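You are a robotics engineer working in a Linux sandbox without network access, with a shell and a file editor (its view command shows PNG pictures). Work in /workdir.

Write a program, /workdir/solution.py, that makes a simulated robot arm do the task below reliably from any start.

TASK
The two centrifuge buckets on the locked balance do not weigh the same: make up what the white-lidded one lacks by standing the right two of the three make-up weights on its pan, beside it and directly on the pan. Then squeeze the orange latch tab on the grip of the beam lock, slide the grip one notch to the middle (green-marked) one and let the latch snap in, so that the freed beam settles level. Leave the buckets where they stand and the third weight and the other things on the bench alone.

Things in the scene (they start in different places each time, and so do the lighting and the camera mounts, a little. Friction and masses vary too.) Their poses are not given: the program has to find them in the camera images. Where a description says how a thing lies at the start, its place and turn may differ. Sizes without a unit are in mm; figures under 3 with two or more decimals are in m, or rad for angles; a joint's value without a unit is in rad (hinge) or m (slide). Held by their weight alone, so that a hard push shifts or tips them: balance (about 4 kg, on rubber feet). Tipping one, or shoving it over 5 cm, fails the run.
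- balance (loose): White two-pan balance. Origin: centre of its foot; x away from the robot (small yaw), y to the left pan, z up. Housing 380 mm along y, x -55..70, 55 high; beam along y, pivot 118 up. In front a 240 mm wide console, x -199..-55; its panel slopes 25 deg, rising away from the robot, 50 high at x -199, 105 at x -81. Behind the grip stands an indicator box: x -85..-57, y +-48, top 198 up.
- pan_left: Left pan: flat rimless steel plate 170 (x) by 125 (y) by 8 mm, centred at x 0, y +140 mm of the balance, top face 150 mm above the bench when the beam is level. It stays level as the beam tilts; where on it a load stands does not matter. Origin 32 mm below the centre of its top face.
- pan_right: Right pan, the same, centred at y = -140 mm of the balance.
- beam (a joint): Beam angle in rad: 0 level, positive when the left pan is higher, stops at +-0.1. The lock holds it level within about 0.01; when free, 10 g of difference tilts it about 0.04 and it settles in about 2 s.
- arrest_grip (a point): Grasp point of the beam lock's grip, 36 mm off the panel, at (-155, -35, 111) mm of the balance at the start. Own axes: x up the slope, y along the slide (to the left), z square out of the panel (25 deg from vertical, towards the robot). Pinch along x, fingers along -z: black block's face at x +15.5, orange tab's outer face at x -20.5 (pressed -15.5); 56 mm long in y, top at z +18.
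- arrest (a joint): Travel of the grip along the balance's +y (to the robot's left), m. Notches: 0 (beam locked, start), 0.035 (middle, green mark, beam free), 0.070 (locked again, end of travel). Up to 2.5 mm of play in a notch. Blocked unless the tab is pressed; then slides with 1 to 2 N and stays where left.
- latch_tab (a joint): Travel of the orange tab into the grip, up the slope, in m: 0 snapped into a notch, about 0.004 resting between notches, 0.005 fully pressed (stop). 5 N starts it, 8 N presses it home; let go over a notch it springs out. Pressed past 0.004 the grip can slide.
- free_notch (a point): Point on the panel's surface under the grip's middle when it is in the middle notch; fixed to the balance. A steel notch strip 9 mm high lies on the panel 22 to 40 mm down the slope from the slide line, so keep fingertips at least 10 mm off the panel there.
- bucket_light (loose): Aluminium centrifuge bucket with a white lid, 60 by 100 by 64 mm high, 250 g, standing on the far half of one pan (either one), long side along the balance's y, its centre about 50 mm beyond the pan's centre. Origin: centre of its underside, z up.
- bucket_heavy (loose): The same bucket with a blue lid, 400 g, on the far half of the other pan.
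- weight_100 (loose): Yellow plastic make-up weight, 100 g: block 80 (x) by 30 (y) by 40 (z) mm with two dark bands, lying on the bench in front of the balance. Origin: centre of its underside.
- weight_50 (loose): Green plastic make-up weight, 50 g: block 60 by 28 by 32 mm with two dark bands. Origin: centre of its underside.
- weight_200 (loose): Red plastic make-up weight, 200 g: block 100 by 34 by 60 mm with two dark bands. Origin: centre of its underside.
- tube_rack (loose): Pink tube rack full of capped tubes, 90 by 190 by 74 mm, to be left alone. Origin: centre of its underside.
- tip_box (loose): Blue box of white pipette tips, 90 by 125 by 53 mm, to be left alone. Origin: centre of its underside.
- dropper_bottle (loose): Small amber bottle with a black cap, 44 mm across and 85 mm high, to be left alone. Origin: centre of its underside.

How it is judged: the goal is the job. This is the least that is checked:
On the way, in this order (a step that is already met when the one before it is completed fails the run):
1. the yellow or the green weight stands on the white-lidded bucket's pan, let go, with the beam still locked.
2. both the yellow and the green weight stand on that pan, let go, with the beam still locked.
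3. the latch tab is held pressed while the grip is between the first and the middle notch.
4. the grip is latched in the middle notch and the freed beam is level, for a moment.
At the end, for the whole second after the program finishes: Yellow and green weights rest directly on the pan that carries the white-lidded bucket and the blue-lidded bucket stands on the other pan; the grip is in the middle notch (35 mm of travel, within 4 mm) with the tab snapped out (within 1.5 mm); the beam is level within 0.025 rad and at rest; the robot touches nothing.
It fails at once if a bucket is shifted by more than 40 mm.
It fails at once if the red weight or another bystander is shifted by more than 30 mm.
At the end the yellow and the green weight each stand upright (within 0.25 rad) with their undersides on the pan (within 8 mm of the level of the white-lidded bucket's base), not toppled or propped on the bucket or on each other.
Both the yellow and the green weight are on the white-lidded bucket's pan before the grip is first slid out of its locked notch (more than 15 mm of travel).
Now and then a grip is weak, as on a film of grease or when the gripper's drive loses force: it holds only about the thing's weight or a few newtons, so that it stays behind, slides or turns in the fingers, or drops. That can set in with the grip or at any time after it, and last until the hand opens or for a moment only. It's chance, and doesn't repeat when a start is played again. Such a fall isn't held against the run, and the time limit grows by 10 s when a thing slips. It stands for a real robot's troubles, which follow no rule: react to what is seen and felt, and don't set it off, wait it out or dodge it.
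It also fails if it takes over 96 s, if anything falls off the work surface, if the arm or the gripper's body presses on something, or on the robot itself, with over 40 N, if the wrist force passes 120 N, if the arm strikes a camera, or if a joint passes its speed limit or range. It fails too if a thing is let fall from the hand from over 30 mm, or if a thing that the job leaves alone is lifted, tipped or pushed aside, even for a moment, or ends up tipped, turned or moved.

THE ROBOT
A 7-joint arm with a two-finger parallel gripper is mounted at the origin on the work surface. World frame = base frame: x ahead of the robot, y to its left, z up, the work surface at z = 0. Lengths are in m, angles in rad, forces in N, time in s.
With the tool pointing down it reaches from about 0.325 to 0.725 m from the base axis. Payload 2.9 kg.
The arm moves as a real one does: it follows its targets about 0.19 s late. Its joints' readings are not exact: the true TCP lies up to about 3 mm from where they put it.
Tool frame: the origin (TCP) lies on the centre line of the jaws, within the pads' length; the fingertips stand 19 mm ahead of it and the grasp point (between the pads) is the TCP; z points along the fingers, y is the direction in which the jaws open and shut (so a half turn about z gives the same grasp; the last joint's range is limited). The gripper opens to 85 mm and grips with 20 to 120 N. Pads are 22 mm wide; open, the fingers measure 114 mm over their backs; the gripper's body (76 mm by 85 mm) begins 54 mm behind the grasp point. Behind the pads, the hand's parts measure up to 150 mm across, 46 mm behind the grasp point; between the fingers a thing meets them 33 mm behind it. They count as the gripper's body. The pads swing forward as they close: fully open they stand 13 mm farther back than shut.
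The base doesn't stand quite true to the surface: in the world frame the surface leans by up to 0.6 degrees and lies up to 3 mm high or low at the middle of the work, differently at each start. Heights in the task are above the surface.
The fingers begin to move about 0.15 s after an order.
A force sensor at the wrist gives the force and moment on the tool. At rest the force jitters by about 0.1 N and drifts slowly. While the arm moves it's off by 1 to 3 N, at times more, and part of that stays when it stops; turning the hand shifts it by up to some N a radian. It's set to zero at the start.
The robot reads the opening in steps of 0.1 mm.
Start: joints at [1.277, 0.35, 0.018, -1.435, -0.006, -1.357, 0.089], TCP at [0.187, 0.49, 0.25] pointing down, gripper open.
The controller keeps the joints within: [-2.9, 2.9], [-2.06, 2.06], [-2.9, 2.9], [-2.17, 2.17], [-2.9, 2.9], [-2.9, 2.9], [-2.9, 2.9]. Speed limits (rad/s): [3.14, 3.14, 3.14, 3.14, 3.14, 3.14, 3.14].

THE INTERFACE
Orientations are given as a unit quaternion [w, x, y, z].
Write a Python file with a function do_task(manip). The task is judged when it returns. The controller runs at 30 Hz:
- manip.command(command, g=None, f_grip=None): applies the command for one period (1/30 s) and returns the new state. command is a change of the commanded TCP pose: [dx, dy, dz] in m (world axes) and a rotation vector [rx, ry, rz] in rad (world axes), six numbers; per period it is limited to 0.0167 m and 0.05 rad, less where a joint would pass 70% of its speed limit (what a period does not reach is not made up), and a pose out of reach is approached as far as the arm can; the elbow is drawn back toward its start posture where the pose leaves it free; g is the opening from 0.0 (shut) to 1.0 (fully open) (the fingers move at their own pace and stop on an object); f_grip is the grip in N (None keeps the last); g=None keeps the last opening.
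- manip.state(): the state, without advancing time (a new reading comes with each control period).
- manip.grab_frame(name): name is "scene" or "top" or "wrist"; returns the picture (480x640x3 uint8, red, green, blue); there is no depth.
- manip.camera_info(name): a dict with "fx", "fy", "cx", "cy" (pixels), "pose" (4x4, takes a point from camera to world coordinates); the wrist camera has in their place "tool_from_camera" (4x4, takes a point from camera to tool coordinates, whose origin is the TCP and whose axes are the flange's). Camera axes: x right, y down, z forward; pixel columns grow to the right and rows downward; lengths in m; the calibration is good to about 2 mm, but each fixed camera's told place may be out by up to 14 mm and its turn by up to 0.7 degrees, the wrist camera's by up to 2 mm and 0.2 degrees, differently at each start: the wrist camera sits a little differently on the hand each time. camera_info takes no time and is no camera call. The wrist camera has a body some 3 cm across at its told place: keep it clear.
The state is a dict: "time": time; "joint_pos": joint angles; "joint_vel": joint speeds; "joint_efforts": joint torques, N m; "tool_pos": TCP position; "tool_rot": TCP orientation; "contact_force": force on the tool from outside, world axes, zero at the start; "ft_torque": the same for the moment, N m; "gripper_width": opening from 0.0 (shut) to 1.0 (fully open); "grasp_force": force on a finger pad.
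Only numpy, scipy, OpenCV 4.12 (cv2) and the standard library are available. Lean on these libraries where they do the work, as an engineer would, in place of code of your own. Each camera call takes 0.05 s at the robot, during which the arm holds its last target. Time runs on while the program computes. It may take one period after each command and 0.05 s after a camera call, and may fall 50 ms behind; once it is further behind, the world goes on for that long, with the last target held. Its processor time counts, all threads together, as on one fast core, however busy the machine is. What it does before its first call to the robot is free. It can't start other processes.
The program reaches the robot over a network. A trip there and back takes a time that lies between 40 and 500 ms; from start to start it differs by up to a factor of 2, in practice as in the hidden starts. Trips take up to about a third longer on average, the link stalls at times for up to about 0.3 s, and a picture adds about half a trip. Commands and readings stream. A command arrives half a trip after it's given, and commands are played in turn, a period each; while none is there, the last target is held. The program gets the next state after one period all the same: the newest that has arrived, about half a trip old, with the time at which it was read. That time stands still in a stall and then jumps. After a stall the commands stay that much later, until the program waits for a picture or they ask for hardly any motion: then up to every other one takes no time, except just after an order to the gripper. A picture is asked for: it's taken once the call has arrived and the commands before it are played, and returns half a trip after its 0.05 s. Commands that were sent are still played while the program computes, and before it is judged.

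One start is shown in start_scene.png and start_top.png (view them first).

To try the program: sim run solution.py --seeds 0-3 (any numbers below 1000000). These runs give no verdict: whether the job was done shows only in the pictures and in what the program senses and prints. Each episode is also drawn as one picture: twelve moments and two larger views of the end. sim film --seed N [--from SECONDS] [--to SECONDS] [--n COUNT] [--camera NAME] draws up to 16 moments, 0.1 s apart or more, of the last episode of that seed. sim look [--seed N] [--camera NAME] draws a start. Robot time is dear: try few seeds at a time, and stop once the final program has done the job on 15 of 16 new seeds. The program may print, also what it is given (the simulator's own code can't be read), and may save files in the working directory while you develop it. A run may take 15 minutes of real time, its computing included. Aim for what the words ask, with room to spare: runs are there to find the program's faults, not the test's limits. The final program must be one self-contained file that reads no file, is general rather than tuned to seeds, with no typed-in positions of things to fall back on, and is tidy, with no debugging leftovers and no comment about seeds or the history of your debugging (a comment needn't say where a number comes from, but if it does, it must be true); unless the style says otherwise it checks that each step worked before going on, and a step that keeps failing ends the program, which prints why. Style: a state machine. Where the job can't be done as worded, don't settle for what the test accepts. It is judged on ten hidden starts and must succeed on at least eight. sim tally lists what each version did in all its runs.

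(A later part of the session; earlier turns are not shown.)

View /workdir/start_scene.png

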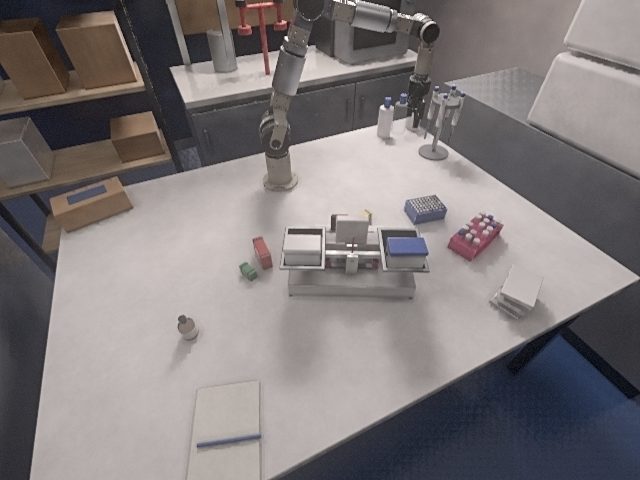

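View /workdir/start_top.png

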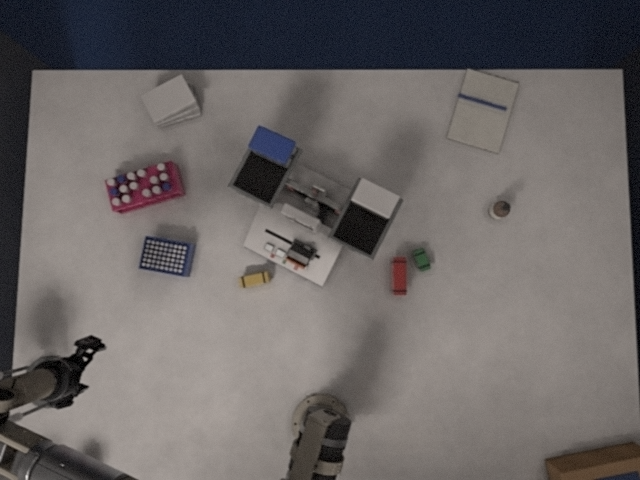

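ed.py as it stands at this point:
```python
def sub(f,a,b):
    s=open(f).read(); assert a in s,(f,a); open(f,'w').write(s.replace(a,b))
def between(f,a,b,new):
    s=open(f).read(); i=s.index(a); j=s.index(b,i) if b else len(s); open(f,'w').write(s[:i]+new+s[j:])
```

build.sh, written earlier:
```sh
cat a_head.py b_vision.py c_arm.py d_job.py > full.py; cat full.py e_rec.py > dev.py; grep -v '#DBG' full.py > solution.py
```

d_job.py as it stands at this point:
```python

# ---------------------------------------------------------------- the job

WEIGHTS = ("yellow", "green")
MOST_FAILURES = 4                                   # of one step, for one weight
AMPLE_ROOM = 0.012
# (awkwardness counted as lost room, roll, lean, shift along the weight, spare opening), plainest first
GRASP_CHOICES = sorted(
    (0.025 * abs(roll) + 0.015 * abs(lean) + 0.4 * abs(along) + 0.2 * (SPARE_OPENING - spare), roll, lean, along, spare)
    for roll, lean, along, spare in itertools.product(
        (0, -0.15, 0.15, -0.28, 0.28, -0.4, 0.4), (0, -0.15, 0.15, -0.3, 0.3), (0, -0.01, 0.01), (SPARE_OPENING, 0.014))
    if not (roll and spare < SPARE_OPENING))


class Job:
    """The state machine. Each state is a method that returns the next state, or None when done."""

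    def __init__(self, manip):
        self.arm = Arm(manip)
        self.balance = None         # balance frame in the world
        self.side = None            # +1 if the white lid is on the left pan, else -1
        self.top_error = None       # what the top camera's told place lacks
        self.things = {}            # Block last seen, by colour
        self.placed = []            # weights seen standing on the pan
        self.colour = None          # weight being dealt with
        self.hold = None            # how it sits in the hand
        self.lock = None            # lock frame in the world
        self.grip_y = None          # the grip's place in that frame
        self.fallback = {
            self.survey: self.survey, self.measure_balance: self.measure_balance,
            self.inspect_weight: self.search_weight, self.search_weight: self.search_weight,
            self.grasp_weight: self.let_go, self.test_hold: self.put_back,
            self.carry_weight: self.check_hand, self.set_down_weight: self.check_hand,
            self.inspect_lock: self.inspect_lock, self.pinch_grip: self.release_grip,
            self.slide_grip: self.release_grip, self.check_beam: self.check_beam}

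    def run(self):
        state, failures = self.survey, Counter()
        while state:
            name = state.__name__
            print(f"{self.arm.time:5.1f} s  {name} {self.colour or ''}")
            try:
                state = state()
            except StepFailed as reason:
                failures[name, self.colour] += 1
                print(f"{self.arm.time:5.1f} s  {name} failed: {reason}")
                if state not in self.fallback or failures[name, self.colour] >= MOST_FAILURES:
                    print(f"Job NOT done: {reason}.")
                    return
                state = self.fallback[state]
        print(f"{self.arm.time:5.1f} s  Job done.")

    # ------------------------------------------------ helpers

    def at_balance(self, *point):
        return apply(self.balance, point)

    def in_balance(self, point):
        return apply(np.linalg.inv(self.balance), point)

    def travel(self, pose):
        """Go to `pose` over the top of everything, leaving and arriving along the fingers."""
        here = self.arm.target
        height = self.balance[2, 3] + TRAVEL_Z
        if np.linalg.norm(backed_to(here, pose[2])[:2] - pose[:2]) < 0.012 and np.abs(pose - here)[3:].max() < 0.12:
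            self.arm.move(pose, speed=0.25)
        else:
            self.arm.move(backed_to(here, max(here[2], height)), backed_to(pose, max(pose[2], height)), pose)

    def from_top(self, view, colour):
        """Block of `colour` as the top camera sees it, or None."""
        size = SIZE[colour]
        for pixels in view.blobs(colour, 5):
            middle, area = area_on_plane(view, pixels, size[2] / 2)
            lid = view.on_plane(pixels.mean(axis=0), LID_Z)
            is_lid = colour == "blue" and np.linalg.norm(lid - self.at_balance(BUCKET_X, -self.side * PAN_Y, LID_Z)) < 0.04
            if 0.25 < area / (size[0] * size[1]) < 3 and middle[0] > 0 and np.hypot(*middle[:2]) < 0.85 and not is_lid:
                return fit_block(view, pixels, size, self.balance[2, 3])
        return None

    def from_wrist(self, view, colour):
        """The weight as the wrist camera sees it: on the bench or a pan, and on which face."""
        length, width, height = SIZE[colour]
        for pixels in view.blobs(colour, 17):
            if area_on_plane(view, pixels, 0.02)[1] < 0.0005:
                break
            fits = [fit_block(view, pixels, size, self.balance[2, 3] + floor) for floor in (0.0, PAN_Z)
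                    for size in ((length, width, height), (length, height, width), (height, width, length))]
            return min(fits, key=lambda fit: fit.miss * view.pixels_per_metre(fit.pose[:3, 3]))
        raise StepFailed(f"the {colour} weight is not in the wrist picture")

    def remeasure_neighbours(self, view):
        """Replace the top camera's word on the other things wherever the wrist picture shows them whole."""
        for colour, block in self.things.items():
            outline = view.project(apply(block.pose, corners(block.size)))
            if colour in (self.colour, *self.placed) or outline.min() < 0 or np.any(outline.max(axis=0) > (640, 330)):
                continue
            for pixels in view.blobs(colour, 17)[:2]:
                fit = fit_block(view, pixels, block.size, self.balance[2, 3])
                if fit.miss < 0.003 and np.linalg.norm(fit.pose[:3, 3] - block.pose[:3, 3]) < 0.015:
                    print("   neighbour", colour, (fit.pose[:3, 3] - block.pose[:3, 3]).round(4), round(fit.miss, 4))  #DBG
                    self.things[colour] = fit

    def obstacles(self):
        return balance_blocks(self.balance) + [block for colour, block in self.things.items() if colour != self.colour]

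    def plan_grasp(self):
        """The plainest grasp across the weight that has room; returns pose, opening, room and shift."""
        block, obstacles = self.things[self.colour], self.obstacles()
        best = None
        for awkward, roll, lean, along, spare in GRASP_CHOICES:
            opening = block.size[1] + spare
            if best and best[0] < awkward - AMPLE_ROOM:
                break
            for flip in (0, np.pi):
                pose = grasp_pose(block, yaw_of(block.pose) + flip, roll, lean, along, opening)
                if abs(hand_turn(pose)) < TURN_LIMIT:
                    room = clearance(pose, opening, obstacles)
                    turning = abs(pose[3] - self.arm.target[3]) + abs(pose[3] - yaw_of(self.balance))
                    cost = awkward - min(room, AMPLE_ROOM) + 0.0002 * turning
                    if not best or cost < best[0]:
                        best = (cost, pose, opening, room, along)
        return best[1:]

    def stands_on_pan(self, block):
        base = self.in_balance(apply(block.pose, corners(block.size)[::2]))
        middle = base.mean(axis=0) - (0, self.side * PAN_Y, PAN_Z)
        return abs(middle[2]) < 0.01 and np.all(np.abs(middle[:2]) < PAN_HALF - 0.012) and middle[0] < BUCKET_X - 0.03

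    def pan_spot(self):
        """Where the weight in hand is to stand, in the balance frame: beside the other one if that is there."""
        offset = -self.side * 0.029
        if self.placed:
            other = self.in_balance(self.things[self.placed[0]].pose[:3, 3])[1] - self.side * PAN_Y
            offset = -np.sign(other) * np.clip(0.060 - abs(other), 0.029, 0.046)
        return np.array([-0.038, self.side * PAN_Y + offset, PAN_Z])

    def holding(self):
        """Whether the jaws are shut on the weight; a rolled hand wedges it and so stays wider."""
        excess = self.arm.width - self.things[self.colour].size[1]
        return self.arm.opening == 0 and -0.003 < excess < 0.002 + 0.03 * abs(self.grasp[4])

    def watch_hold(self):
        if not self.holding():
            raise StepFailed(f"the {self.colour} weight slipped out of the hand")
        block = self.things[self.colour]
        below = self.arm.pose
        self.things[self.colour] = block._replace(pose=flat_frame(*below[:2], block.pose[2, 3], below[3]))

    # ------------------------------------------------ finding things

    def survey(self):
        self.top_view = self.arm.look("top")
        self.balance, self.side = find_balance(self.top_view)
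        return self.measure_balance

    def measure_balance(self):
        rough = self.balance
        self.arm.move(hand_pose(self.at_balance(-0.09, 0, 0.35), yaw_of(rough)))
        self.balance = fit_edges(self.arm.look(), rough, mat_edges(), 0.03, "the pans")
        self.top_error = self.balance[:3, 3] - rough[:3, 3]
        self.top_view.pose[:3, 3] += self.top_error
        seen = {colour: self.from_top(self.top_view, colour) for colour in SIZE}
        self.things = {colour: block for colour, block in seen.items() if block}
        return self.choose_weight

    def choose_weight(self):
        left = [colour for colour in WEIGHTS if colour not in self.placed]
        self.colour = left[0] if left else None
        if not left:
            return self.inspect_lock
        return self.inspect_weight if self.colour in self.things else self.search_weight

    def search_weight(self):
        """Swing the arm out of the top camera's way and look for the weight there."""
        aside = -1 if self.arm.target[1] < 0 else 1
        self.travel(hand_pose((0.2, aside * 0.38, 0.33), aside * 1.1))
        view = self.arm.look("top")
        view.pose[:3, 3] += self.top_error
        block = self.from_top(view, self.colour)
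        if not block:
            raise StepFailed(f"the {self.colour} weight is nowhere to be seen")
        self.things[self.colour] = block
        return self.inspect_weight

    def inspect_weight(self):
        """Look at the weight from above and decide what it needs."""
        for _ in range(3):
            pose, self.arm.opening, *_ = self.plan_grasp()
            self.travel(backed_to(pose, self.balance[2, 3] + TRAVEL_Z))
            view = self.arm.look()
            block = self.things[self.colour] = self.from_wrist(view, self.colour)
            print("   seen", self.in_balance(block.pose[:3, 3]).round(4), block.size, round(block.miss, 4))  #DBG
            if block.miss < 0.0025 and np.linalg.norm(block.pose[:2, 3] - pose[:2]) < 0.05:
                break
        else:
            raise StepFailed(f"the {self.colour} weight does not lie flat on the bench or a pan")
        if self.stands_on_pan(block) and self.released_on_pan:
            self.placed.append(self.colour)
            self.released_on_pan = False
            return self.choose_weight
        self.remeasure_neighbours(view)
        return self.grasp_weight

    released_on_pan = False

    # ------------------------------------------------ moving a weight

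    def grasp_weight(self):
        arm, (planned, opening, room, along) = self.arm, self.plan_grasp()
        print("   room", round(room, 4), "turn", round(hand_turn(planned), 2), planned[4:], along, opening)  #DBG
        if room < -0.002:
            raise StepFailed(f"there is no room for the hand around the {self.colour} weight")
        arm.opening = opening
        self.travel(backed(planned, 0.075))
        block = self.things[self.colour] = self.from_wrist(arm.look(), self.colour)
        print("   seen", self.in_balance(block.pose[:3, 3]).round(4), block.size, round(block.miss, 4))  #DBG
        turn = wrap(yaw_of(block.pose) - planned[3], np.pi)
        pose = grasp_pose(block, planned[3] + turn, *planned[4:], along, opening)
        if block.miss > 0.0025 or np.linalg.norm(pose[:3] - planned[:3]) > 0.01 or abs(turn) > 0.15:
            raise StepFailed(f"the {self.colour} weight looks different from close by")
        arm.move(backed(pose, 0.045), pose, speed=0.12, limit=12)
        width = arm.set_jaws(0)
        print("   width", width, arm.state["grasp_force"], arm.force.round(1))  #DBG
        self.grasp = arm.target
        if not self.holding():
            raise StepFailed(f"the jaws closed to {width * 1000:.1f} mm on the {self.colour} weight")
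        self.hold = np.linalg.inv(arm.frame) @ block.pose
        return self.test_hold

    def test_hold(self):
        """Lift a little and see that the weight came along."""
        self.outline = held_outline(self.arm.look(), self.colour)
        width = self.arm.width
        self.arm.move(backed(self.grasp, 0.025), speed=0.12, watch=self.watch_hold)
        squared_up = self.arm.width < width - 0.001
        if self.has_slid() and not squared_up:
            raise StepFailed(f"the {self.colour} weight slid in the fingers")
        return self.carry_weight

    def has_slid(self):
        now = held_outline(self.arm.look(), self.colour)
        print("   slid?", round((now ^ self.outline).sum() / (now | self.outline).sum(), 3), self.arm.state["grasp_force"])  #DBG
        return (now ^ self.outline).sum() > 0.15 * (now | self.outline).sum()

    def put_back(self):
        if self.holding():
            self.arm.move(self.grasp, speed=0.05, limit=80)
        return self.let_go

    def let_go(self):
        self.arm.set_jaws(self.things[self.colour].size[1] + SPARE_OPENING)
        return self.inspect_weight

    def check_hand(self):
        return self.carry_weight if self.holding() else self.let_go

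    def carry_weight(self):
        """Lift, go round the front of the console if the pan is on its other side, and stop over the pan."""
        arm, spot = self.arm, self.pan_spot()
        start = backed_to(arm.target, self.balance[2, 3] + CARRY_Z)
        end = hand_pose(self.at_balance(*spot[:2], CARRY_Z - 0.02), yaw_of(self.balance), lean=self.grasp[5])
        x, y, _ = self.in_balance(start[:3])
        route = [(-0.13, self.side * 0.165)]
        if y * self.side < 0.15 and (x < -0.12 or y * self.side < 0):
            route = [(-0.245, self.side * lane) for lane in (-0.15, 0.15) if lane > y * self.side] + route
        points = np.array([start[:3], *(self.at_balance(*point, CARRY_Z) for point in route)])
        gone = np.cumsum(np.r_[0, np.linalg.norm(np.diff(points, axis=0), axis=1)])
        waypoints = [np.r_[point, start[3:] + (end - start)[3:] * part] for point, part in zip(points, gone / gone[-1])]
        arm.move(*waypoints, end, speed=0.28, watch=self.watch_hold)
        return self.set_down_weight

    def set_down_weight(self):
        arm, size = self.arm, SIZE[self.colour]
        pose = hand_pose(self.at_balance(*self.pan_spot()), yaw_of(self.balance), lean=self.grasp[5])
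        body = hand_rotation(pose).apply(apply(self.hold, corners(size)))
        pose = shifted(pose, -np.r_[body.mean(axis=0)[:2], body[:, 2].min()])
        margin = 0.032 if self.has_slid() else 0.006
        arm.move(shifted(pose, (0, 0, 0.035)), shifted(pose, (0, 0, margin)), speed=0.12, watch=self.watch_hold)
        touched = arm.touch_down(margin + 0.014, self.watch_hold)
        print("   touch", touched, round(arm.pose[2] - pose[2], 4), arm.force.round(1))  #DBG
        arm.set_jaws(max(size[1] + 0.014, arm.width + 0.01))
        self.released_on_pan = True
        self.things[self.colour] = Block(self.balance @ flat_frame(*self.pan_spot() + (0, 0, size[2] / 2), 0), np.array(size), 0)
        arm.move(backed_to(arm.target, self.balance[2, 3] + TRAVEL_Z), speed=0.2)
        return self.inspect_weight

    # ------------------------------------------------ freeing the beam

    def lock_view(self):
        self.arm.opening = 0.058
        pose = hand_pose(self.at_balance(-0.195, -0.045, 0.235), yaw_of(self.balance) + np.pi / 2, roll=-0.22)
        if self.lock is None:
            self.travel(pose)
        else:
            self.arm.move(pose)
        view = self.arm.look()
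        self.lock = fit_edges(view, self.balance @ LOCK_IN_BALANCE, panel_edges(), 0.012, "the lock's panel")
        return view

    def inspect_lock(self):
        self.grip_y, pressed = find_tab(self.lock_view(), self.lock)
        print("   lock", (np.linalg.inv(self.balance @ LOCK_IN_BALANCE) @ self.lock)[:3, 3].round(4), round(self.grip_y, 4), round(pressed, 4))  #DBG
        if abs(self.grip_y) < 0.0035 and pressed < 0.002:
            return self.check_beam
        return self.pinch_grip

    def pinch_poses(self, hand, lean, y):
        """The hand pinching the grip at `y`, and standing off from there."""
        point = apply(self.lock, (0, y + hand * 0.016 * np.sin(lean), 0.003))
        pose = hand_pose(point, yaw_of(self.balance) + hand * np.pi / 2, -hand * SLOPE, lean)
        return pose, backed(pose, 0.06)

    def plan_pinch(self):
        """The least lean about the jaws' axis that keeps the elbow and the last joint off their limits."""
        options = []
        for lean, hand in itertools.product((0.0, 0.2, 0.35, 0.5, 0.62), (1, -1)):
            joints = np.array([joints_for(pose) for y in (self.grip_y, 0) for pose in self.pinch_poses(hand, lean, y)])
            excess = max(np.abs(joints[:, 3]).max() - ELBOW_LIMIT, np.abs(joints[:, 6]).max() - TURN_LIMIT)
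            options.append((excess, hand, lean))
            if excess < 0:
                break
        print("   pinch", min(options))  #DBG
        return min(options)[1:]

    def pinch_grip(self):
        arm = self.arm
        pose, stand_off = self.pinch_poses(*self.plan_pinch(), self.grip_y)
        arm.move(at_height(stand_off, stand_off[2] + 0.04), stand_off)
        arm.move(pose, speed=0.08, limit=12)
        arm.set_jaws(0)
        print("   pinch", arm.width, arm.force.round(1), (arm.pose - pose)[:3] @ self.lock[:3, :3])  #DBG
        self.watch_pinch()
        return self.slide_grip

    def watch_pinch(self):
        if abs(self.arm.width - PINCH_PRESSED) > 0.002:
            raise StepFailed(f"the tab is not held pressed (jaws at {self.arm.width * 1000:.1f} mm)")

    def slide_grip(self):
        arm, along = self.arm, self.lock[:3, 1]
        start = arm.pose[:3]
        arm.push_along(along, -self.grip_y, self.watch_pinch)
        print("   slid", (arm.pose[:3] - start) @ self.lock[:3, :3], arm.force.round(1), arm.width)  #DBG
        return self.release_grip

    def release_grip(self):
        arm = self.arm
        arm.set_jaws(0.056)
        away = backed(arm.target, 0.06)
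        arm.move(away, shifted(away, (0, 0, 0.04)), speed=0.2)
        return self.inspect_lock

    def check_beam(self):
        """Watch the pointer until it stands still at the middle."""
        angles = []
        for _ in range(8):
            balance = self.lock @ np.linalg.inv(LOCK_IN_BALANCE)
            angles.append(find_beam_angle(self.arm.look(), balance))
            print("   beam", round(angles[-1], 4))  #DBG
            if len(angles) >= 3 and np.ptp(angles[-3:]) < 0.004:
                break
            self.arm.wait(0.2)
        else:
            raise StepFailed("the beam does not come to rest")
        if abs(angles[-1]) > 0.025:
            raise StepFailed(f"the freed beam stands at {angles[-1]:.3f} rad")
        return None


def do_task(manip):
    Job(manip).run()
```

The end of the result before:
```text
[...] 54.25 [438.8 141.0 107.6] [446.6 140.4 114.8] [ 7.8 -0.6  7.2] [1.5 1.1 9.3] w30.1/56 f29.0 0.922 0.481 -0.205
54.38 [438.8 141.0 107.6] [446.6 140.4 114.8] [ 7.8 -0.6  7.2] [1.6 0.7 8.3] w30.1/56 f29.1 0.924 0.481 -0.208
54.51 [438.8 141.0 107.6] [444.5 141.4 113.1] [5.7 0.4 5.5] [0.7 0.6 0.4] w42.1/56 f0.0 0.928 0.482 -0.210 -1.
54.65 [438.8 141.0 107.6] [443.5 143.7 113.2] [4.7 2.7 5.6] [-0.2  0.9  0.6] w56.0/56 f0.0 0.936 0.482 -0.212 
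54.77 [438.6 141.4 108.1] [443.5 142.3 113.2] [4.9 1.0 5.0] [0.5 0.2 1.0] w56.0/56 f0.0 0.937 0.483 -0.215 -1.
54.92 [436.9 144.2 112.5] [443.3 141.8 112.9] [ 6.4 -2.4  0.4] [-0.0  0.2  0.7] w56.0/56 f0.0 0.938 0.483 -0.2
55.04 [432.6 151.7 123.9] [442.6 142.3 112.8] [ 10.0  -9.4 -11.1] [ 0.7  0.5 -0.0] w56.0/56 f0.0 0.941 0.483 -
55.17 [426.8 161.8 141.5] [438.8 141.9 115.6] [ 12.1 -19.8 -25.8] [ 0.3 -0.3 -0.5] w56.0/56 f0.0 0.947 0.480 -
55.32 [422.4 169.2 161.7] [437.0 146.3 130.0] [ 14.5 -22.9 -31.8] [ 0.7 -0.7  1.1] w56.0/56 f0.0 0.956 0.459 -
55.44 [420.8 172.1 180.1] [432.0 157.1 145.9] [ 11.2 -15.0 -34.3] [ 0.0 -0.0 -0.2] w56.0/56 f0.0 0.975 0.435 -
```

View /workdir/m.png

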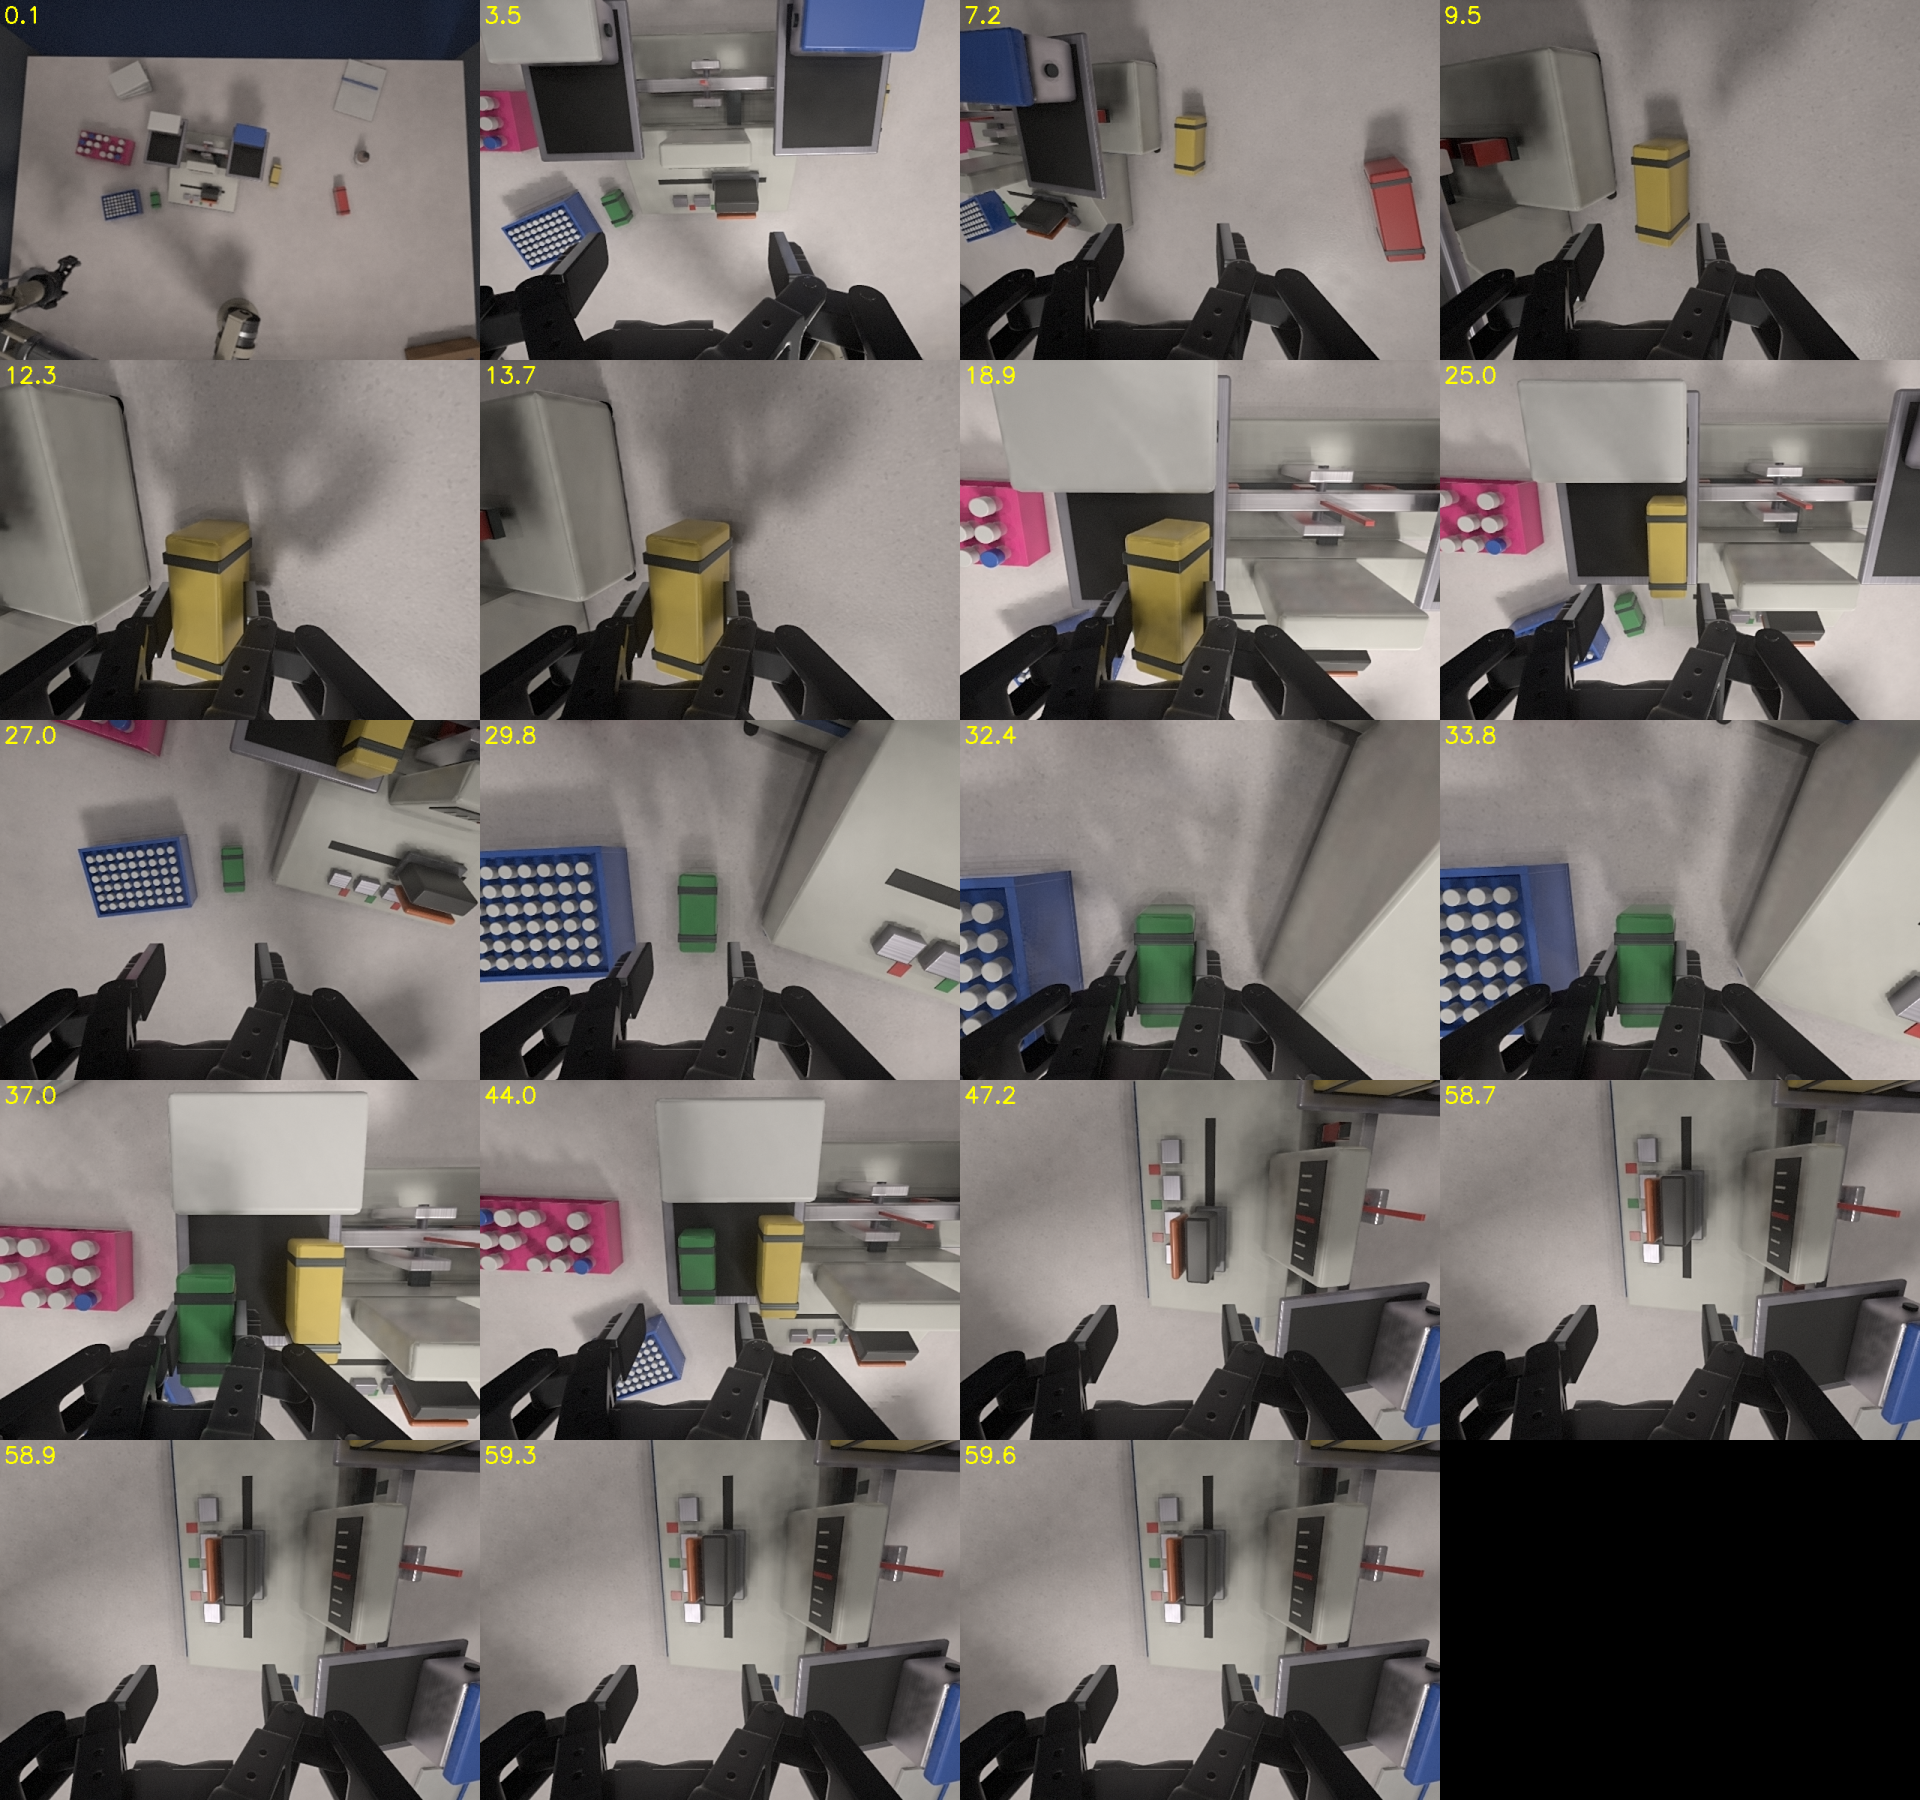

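```bash
cd /workdir; python3 - <<'E'
from ed import *
sub('d_job.py','-np.r_[body.mean(axis=0)[:2], body[:, 2].min()]','-np.r_[body[::2].mean(axis=0)[:2], body[:, 2].min()]')
sub('d_job.py','''        if abs(self.grip_y) < 0.0035 and pressed < 0.002:''','''        if self.tab_out is None:
            self.tab_out = pressed
        if abs(self.grip_y) < 0.0035 and pressed - self.tab_out < 0.002:''')
sub('d_job.py','''        self.fallback = {''','''        self.tab_out = None         # the tab's reading while it is snapped into the first notch
        self.fallback = {''')
E
sh build.sh; sim run dev.py --seeds 18,1,14,34,11 2>&1
```

```text
seed 18: ran (62.56 s, 0.72 s of it while the program computed)
  peaks (forces smoothed over 0.04 s; joint_speed as a share of its limit): {'wrist_N': 20.84, 'joint_speed': 0.5}
  printed:
      0.0 s  survey 
      0.1 s  measure_balance 
      4.3 s  choose_weight 
      4.3 s  inspect_weight yellow
       seen [-0.118   0.2048  0.02  ] [0.08 0.03 0.04] 0.0006
      7.0 s  grasp_weight yellow
       room -0.0016 turn 1.02 [-0.4  0. ] 0 0.052
       seen [-0.1193  0.2052  0.02  ] [0.08 0.03 0.04] 0.0005
       width 0.03508489461358314 28.530297093093395 [-0.1 -0.7  5.3]
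     11.8 s  test_hold yellow
       slid? 0.038 27.06441636895761
     13.5 s  carry_weight yellow
     17.9 s  set_down_weight yellow
       slid? 0.1 27.081888145767152
       touch True -0.0006 [0.8 0.4 3.7]
     22.1 s  inspect_weight yellow
       seen [-0.0373 -0.1103  0.17  ] [0.08 0.03 0.04] 0.0004
     23.6 s  choose_weight yellow
     23.6 s  inspect_weight green
       seen [-0.2905 -0.2268  0.016 ] [0.06  0.028 0.032] 0.0008
       neighbour red [0.0044 0.0011 0.    ] 0.0006
     25.9 s  grasp_weight green
       room 0.05 turn 1.37 [0. 0.] 0 0.05
       seen [-0.2893 -0.2263  0.016 ] [0.06  0.028 0.032] 0.0008
       width 0.02724677985948478 30.321775674819946 [0.4 0.3 1.7]
     30.3 s  test_hold green
       slid? 0.069 30.041756629943848
     31.9 s  carry_weight green
     34.9 s  set_down_weight green
       slid? 0.18 30.06343960762024
       touch True 0.0016 [0.6 0.4 4.2]
     40.6 s  inspect_weight green
       seen [-0.0383 -0.1707  0.166 ] [0.06  0.028 0.032] 0.0003
     41.7 s  choose_weight green
     41.7 s  inspect_lock 
       lock [-0.0017  0.0001 -0.0027] -0.0343 0.0004
     45.0 s  pinch_grip 
       pinch (np.float64(-0.0001951637076675894), -1, 0.2)
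       pinch 0.029735070257611247 [ 1.9 -0.8 15.1] [1.47254456e-03 9.07840296e-04 1.46779599e-05]
     51.7 s  slide_grip 
       slid [ 4.56465707e-04  3.44665277e-02 -5.10474248e-05] [ 1.1 -0.9 16.7] 0.029735070257611247
     54.2 s  release_grip 
     56.2 s  inspect_lock 
       lock [-0.0012  0.0003 -0.0024] -0.0004 0.0007
     60.4 s  check_beam 
       beam 0.0047
       beam 0.0025
       beam 0.0031
     61.2 s  Job done.
    saved 36872
seed 1: ran (67.2 s, 0.46 s of it while the program computed)
  peaks (forces smoothed over 0.04 s; joint_speed as a share of its limit): {'wrist_N': 16.23, 'joint_speed': 0.43}
  printed:
      0.0 s  survey 
      0.1 s  measure_balance 
      3.8 s  choose_weight 
      3.8 s  inspect_weight yellow
       seen [-0.1678 -0.4285  0.02  ] [0.08 0.03 0.04] 0.0006
       neighbour green [-0.0007 -0.0005  0.    ] 0.0004
      7.0 s  grasp_weight yellow
       room 0.05 turn 1.47 [0. 0.] 0 0.052
       seen [-0.1672 -0.4291  0.02  ] [0.08 0.03 0.04] 0.0009
       width 0.0294862412177986 30.727404356002808 [ 0.6 -0.2  6.3]
     11.5 s  test_hold yellow
       slid? 0.015 29.811189472675323
     13.1 s  carry_weight yellow
     18.3 s  set_down_weight yellow
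       slid? 0.09 29.753485321998596
       touch True -0.0015 [-0.8  0.5  4.3]
     23.2 s  inspect_weight yellow
       seen [-0.0314  0.1116  0.17  ] [0.08 0.03 0.04] 0.0014
     24.3 s  choose_weight yellow
     24.3 s  inspect_weight green
       seen [-0.0842 -0.362   0.016 ] [0.06  0.028 0.032] 0.0008
     27.8 s  grasp_weight green
       room 0.05 turn -0.7 [0. 0.] 0 0.05
       seen [-0.0839 -0.3606  0.016 ] [0.06  0.028 0.032] 0.0009
       width 0.0273711943793911 30.20365297794342 [-1.3  1.4  5.5]
     32.3 s  test_hold green
       slid? 0.018 29.48167473077774
     33.9 s  carry_weight green
     39.5 s  set_down_weight green
       slid? 0.273 29.476057291030884
       touch True -0.0011 [-1.6 -0.5  4.5]
     45.8 s  inspect_weight green
       seen [-0.0345  0.1739  0.166 ] [0.06  0.028 0.032] 0.0007
     46.9 s  choose_weight green
     46.9 s  inspect_lock 
       lock [-0.0036 -0.0023  0.0003] -0.0341 0.0005
     49.9 s  pinch_grip 
       pinch (np.float64(0.04791323406790049), -1, 0.62)
       pinch 0.030108313817330208 [ 3.8  0.3 10.3] [0.00289438 0.00074059 0.00035706]
     56.4 s  slide_grip 
       slid [ 0.00048641  0.03518018 -0.00018616] [ 1.6 -0.  14.3] 0.030108313817330208
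     58.8 s  release_grip 
     60.9 s  inspect_lock 
       lock [-0.0035 -0.0024  0.0006] 0.0024 0.0009
     65.0 s  check_beam 
       beam -0.0089
       beam -0.0095
       beam -0.0118
     65.9 s  Job done.
    saved 76742
seed 14: ran (63.98 s, 0.53 s of it while the program computed)
  peaks (forces smoothed over 0.04 s; joint_speed as a share of its limit): {'wrist_N': 19.64, 'joint_speed': 0.75}
  printed:
      0.0 s  survey 
      0.1 s  measure_balance 
      3.6 s  choose_weight 
      3.6 s  inspect_weight yellow
       seen [-0.0744  0.2527  0.02  ] [0.08 0.03 0.04] 0.0007
      6.3 s  grasp_weight yellow
       room 0.0129 turn 0.5 [-0.4  0. ] 0 0.052
       seen [-0.0751  0.2538  0.02  ] [0.08 0.03 0.04] 0.0006
       width 0.035458138173302116 28.39866822352633 [-0.6 -0.   5.2]
     11.3 s  test_hold yellow
       slid? 0.027 26.972145864274353
     12.7 s  carry_weight yellow
     18.8 s  set_down_weight yellow
       slid? 0.141 27.124534074682742
       touch True 0.0001 [-0.4  0.4  3.2]
     23.1 s  inspect_weight yellow
       seen [-0.0403 -0.1098  0.165 ] [0.08 0.04 0.03] 0.0018
     24.6 s  choose_weight yellow
     24.6 s  inspect_weight green
       seen [-0.3082 -0.1917  0.016 ] [0.06  0.028 0.032] 0.0007
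     27.3 s  grasp_weight green
       room 0.0477 turn -0.41 [0. 0.] 0 0.05
       seen [-0.3073 -0.1916  0.016 ] [0.06  0.028 0.032] 0.0005
       width 0.0273711943793911 30.75516700744629 [ 0.  -0.2  5.1]
     31.9 s  test_hold green
       slid? 0.016 30.09880542755127
     33.4 s  carry_weight green
     37.4 s  set_down_weight green
       slid? 0.096 30.09908437728882
       touch True -0.0001 [0.3 0.3 4.2]
     41.6 s  inspect_weight green
       seen [-0.0352 -0.1651  0.164 ] [0.06  0.032 0.028] 0.0005
     43.7 s  choose_weight green
     43.7 s  inspect_lock 
       lock [-0.0016  0.0004 -0.0016] -0.0335 -0.0
     46.9 s  pinch_grip 
       pinch (np.float64(-0.016009184741629934), -1, 0.2)
       pinch 0.02998389929742389 [ 0.3 -1.1 16.9] [0.00249641 0.0010579  0.00041724]
     53.5 s  slide_grip 
       slid [ 0.00033119  0.0338272  -0.00021975] [-0.4 -0.7 19. ] 0.02998389929742389
     55.9 s  release_grip 
     58.0 s  inspect_lock 
       lock [-0.0014 -0.0001 -0.0014] 0.0005 0.0004
     61.8 s  check_beam 
       beam -0.0015
       beam 0.0005
       beam -0.0011
     62.6 s  Job done.
    saved 54784
seed 34: stopped at 96.01 s: out of time (96.01 s, 0.89 s of it while the program computed)
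  peaks (forces smoothed over 0.04 s; joint_speed as a share of its limit): {'wrist_N': 18.05, 'joint_speed': 0.4}
  printed:
      0.0 s  survey 
      0.1 s  measure_balance 
      3.8 s  choose_weight 
      3.8 s  inspect_weight yellow
       seen [-0.2176  0.2879  0.02  ] [0.08 0.03 0.04] 0.0006
       neighbour blue [0.007  0.0027 0.    ] 0.0005
      6.2 s  grasp_weight yellow
       room 0.0139 turn -1.28 [0.15 0.  ] 0 0.052
       seen [-0.2182  0.2889  0.02  ] [0.08 0.03 0.04] 0.0004
       width 0.03222336065573771 30.342322406941094 [0.3 1.1 6.8]
     10.9 s  test_hold yellow
       slid? 0.014 28.283832671586424
     12.5 s  carry_weight yellow
     17.2 s  set_down_weight yellow
       slid? 0.105 28.30559949623421
       touch True -0.0021 [0.3 0.4 3.3]
     22.6 s  inspect_weight yellow
       seen [-0.0386 -0.1072  0.17  ] [0.08 0.03 0.04] 0.0004
     23.7 s  choose_weight yellow
     23.7 s  inspect_weight green
       seen [-0.144  -0.3454  0.016 ] [0.06  0.028 0.032] 0.0011
       neighbour red [0.0044 0.0023 0.    ] 0.0006
     25.9 s  grasp_weight green
       room 0.017 turn 0.56 [-0.28  0.  ] 0 0.05
       seen [-0.1426 -0.3433  0.016 ] [0.06  0.028 0.032] 0.0006
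       width 0.030730386416861828 28.70262965094298 [ 0.1 -0.6  4.8]
     30.5 s  test_hold green
       slid? 0.019 27.66701739281416
     32.3 s  carry_weight green
     35.0 s  set_down_weight green
       slid? 0.078 27.678639823570848
       touch True -0.0016 [-0.   0.6  4.2]
     39.6 s  inspect_weight green
       seen [-0.0357 -0.1684  0.166 ] [0.06  0.028 0.032] 0.0003
     41.1 s  choose_weight green
     41.1 s  inspect_lock 
       lock [-0.0013 -0.0015 -0.0009] -0.034 0.0002
     44.6 s  pinch_grip 
       pinch (np.float64(-0.00042988915130992567), -1, 0.62)
       pinch 0.029859484777517563 [ 3.4 -1.  10.7] [0.00142071 0.0006824  0.00036014]
     51.3 s  slide_grip 
       slid [ 0.00056887  0.03742663 -0.00010755] [ 1.2 -0.2 15.2] 0.029859484777517563
     53.5 s  release_grip 
     55.6 s  inspect_lock 
       lock [-0.0019 -0.0014 -0.001 ] 0.0026 0.0038
     60.3 s  pinch_grip 
       pinch (np.float64(0.0029652412817906537), -1, 0.62)
       pinch 0.02998389929742389 [5.9 0.2 7.9] [0.0025332  0.00078119 0.00028998]
     66.9 s  slide_grip 
       slid [ 2.22236176e-05 -1.09693466e-03 -1.08081782e-04] [ 0.5 -0.4 16.8] 0.02998389929742389
     69.3 s  release_grip 
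     71.5 s  inspect_lock 
       lock [-0.0019 -0.0013 -0.0011] 0.0022 0.0038
     75.8 s  pinch_grip 
       pinch (np.float64(0.0026574871519966514), -1, 0.62)
       pinch 0.02998389929742389 [ 4.4 -0.6  8.5] [ 2.55088630e-03 -6.63212818e-05  2.28805805e-04]
     82.8 s  slide_grip 
       slid [-2.82049574e-05 -7.10134683e-04 -7.93256657e-05] [ 2.5 -0.7 15. ] 0.029859484777517563
     84.9 s  release_grip 
     87.1 s  inspect_lock 
       lock [-0.0019 -0.0013 -0.0011] 0.0022 0.0037
     91.3 s  pinch_grip 
       pinch (np.float64(0.002616859877276667), -1, 0.62)
    saved 78963
seed 11: ran (51.68 s, 0.43 s of it while the program computed)
  peaks (forces smoothed over 0.04 s; joint_speed as a share of its limit): {'wrist_N': 8.24, 'joint_speed': 0.44}
  printed:
      0.0 s  survey 
      0.1 s  measure_balance 
      4.0 s  choose_weight 
      4.0 s  inspect_weight yellow
       seen [ 0.0731 -0.277   0.02  ] [0.08 0.03 0.04] 0.0007
      6.6 s  grasp_weight yellow
       room 0.0183 turn 0.93 [0. 0.] 0 0.052
       seen [ 0.0729 -0.2756  0.02  ] [0.08 0.03 0.04] 0.0004
       width 0.0294862412177986 31.358639001846313 [-0.4  0.4  2.5]
     11.0 s  test_hold yellow
       slid? 0.02 30.897395610809326
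     12.7 s  carry_weight yellow
     15.9 s  set_down_weight yellow
       slid? 0.054 30.900124311447144
       touch True -0.0009 [-0.8  1.2  3.7]
     20.2 s  inspect_weight yellow
       seen [-0.0369 -0.1108  0.17  ] [0.08 0.03 0.04] 0.0004
     21.4 s  choose_weight yellow
     21.4 s  inspect_weight green
       seen [-0.099  -0.3481  0.016 ] [0.06  0.028 0.032] 0.0008
     23.9 s  grasp_weight green
       room 0.05 turn -0.41 [0. 0.] 0 0.05
       seen [-0.1002 -0.3449  0.014 ] [0.06  0.032 0.028] 0.001
       width 0.0273711943793911 30.983312129974365 [-0.4  0.9  4.6]
     28.4 s  grasp_weight failed: the jaws closed to 27.4 mm on the green weight
     28.4 s  let_go green
     28.8 s  inspect_weight green
       seen [-0.0984 -0.3477  0.016 ] [0.06  0.028 0.032] 0.0008
     31.2 s  grasp_weight green
       room 0.05 turn -0.4 [0. 0.] 0 0.05
       seen [-0.0993 -0.3447  0.014 ] [0.06  0.032 0.028] 0.0009
       width 0.0273711943793911 30.8790922164917 [0.1 0.9 2.3]
     35.6 s  grasp_weight failed: the jaws closed to 27.4 mm on the green weight
     35.6 s  let_go green
     36.0 s  inspect_weight green
       seen [-0.0978 -0.3476  0.016 ] [0.06  0.028 0.032] 0.0008
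     38.4 s  grasp_weight green
       room 0.05 turn -0.39 [0. 0.] 0 0.05
       seen [-0.0987 -0.3443  0.014 ] [0.06  0.032 0.028] 0.001
       width 0.0273711943793911 31.04264795780182 [-0.2  0.8  4.7]
     42.9 s  grasp_weight failed: the jaws closed to 27.4 mm on the green weight
     42.9 s  let_go green
     43.3 s  inspect_weight green
       seen [-0.0964 -0.347   0.016 ] [0.06  0.028 0.032] 0.0008
     45.8 s  grasp_weight green
       room 0.05 turn -0.39 [0. 0.] 0 0.05
       seen [-0.0974 -0.3438  0.014 ] [0.06  0.032 0.028] 0.001
       width 0.0273711943793911 30.742177963256836 [-0.1  0.8  2.1]
     50.3 s  grasp_weight failed: the jaws closed to 27.4 mm on the green weight
    Job NOT done: the jaws closed to 27.4 mm on the green weight.
    saved 89789
seed 1 drawn, picture: /workdir/pics/film_13_1.png
seed 11 drawn, picture: /workdir/pics/film_13_11.png
seed 14 drawn, picture: /workdir/pics/film_13_14.png
seed 18 drawn, picture: /workdir/pics/film_13_18.png
seed 34 drawn, picture: /workdir/pics/film_13_34.png
5 run
```

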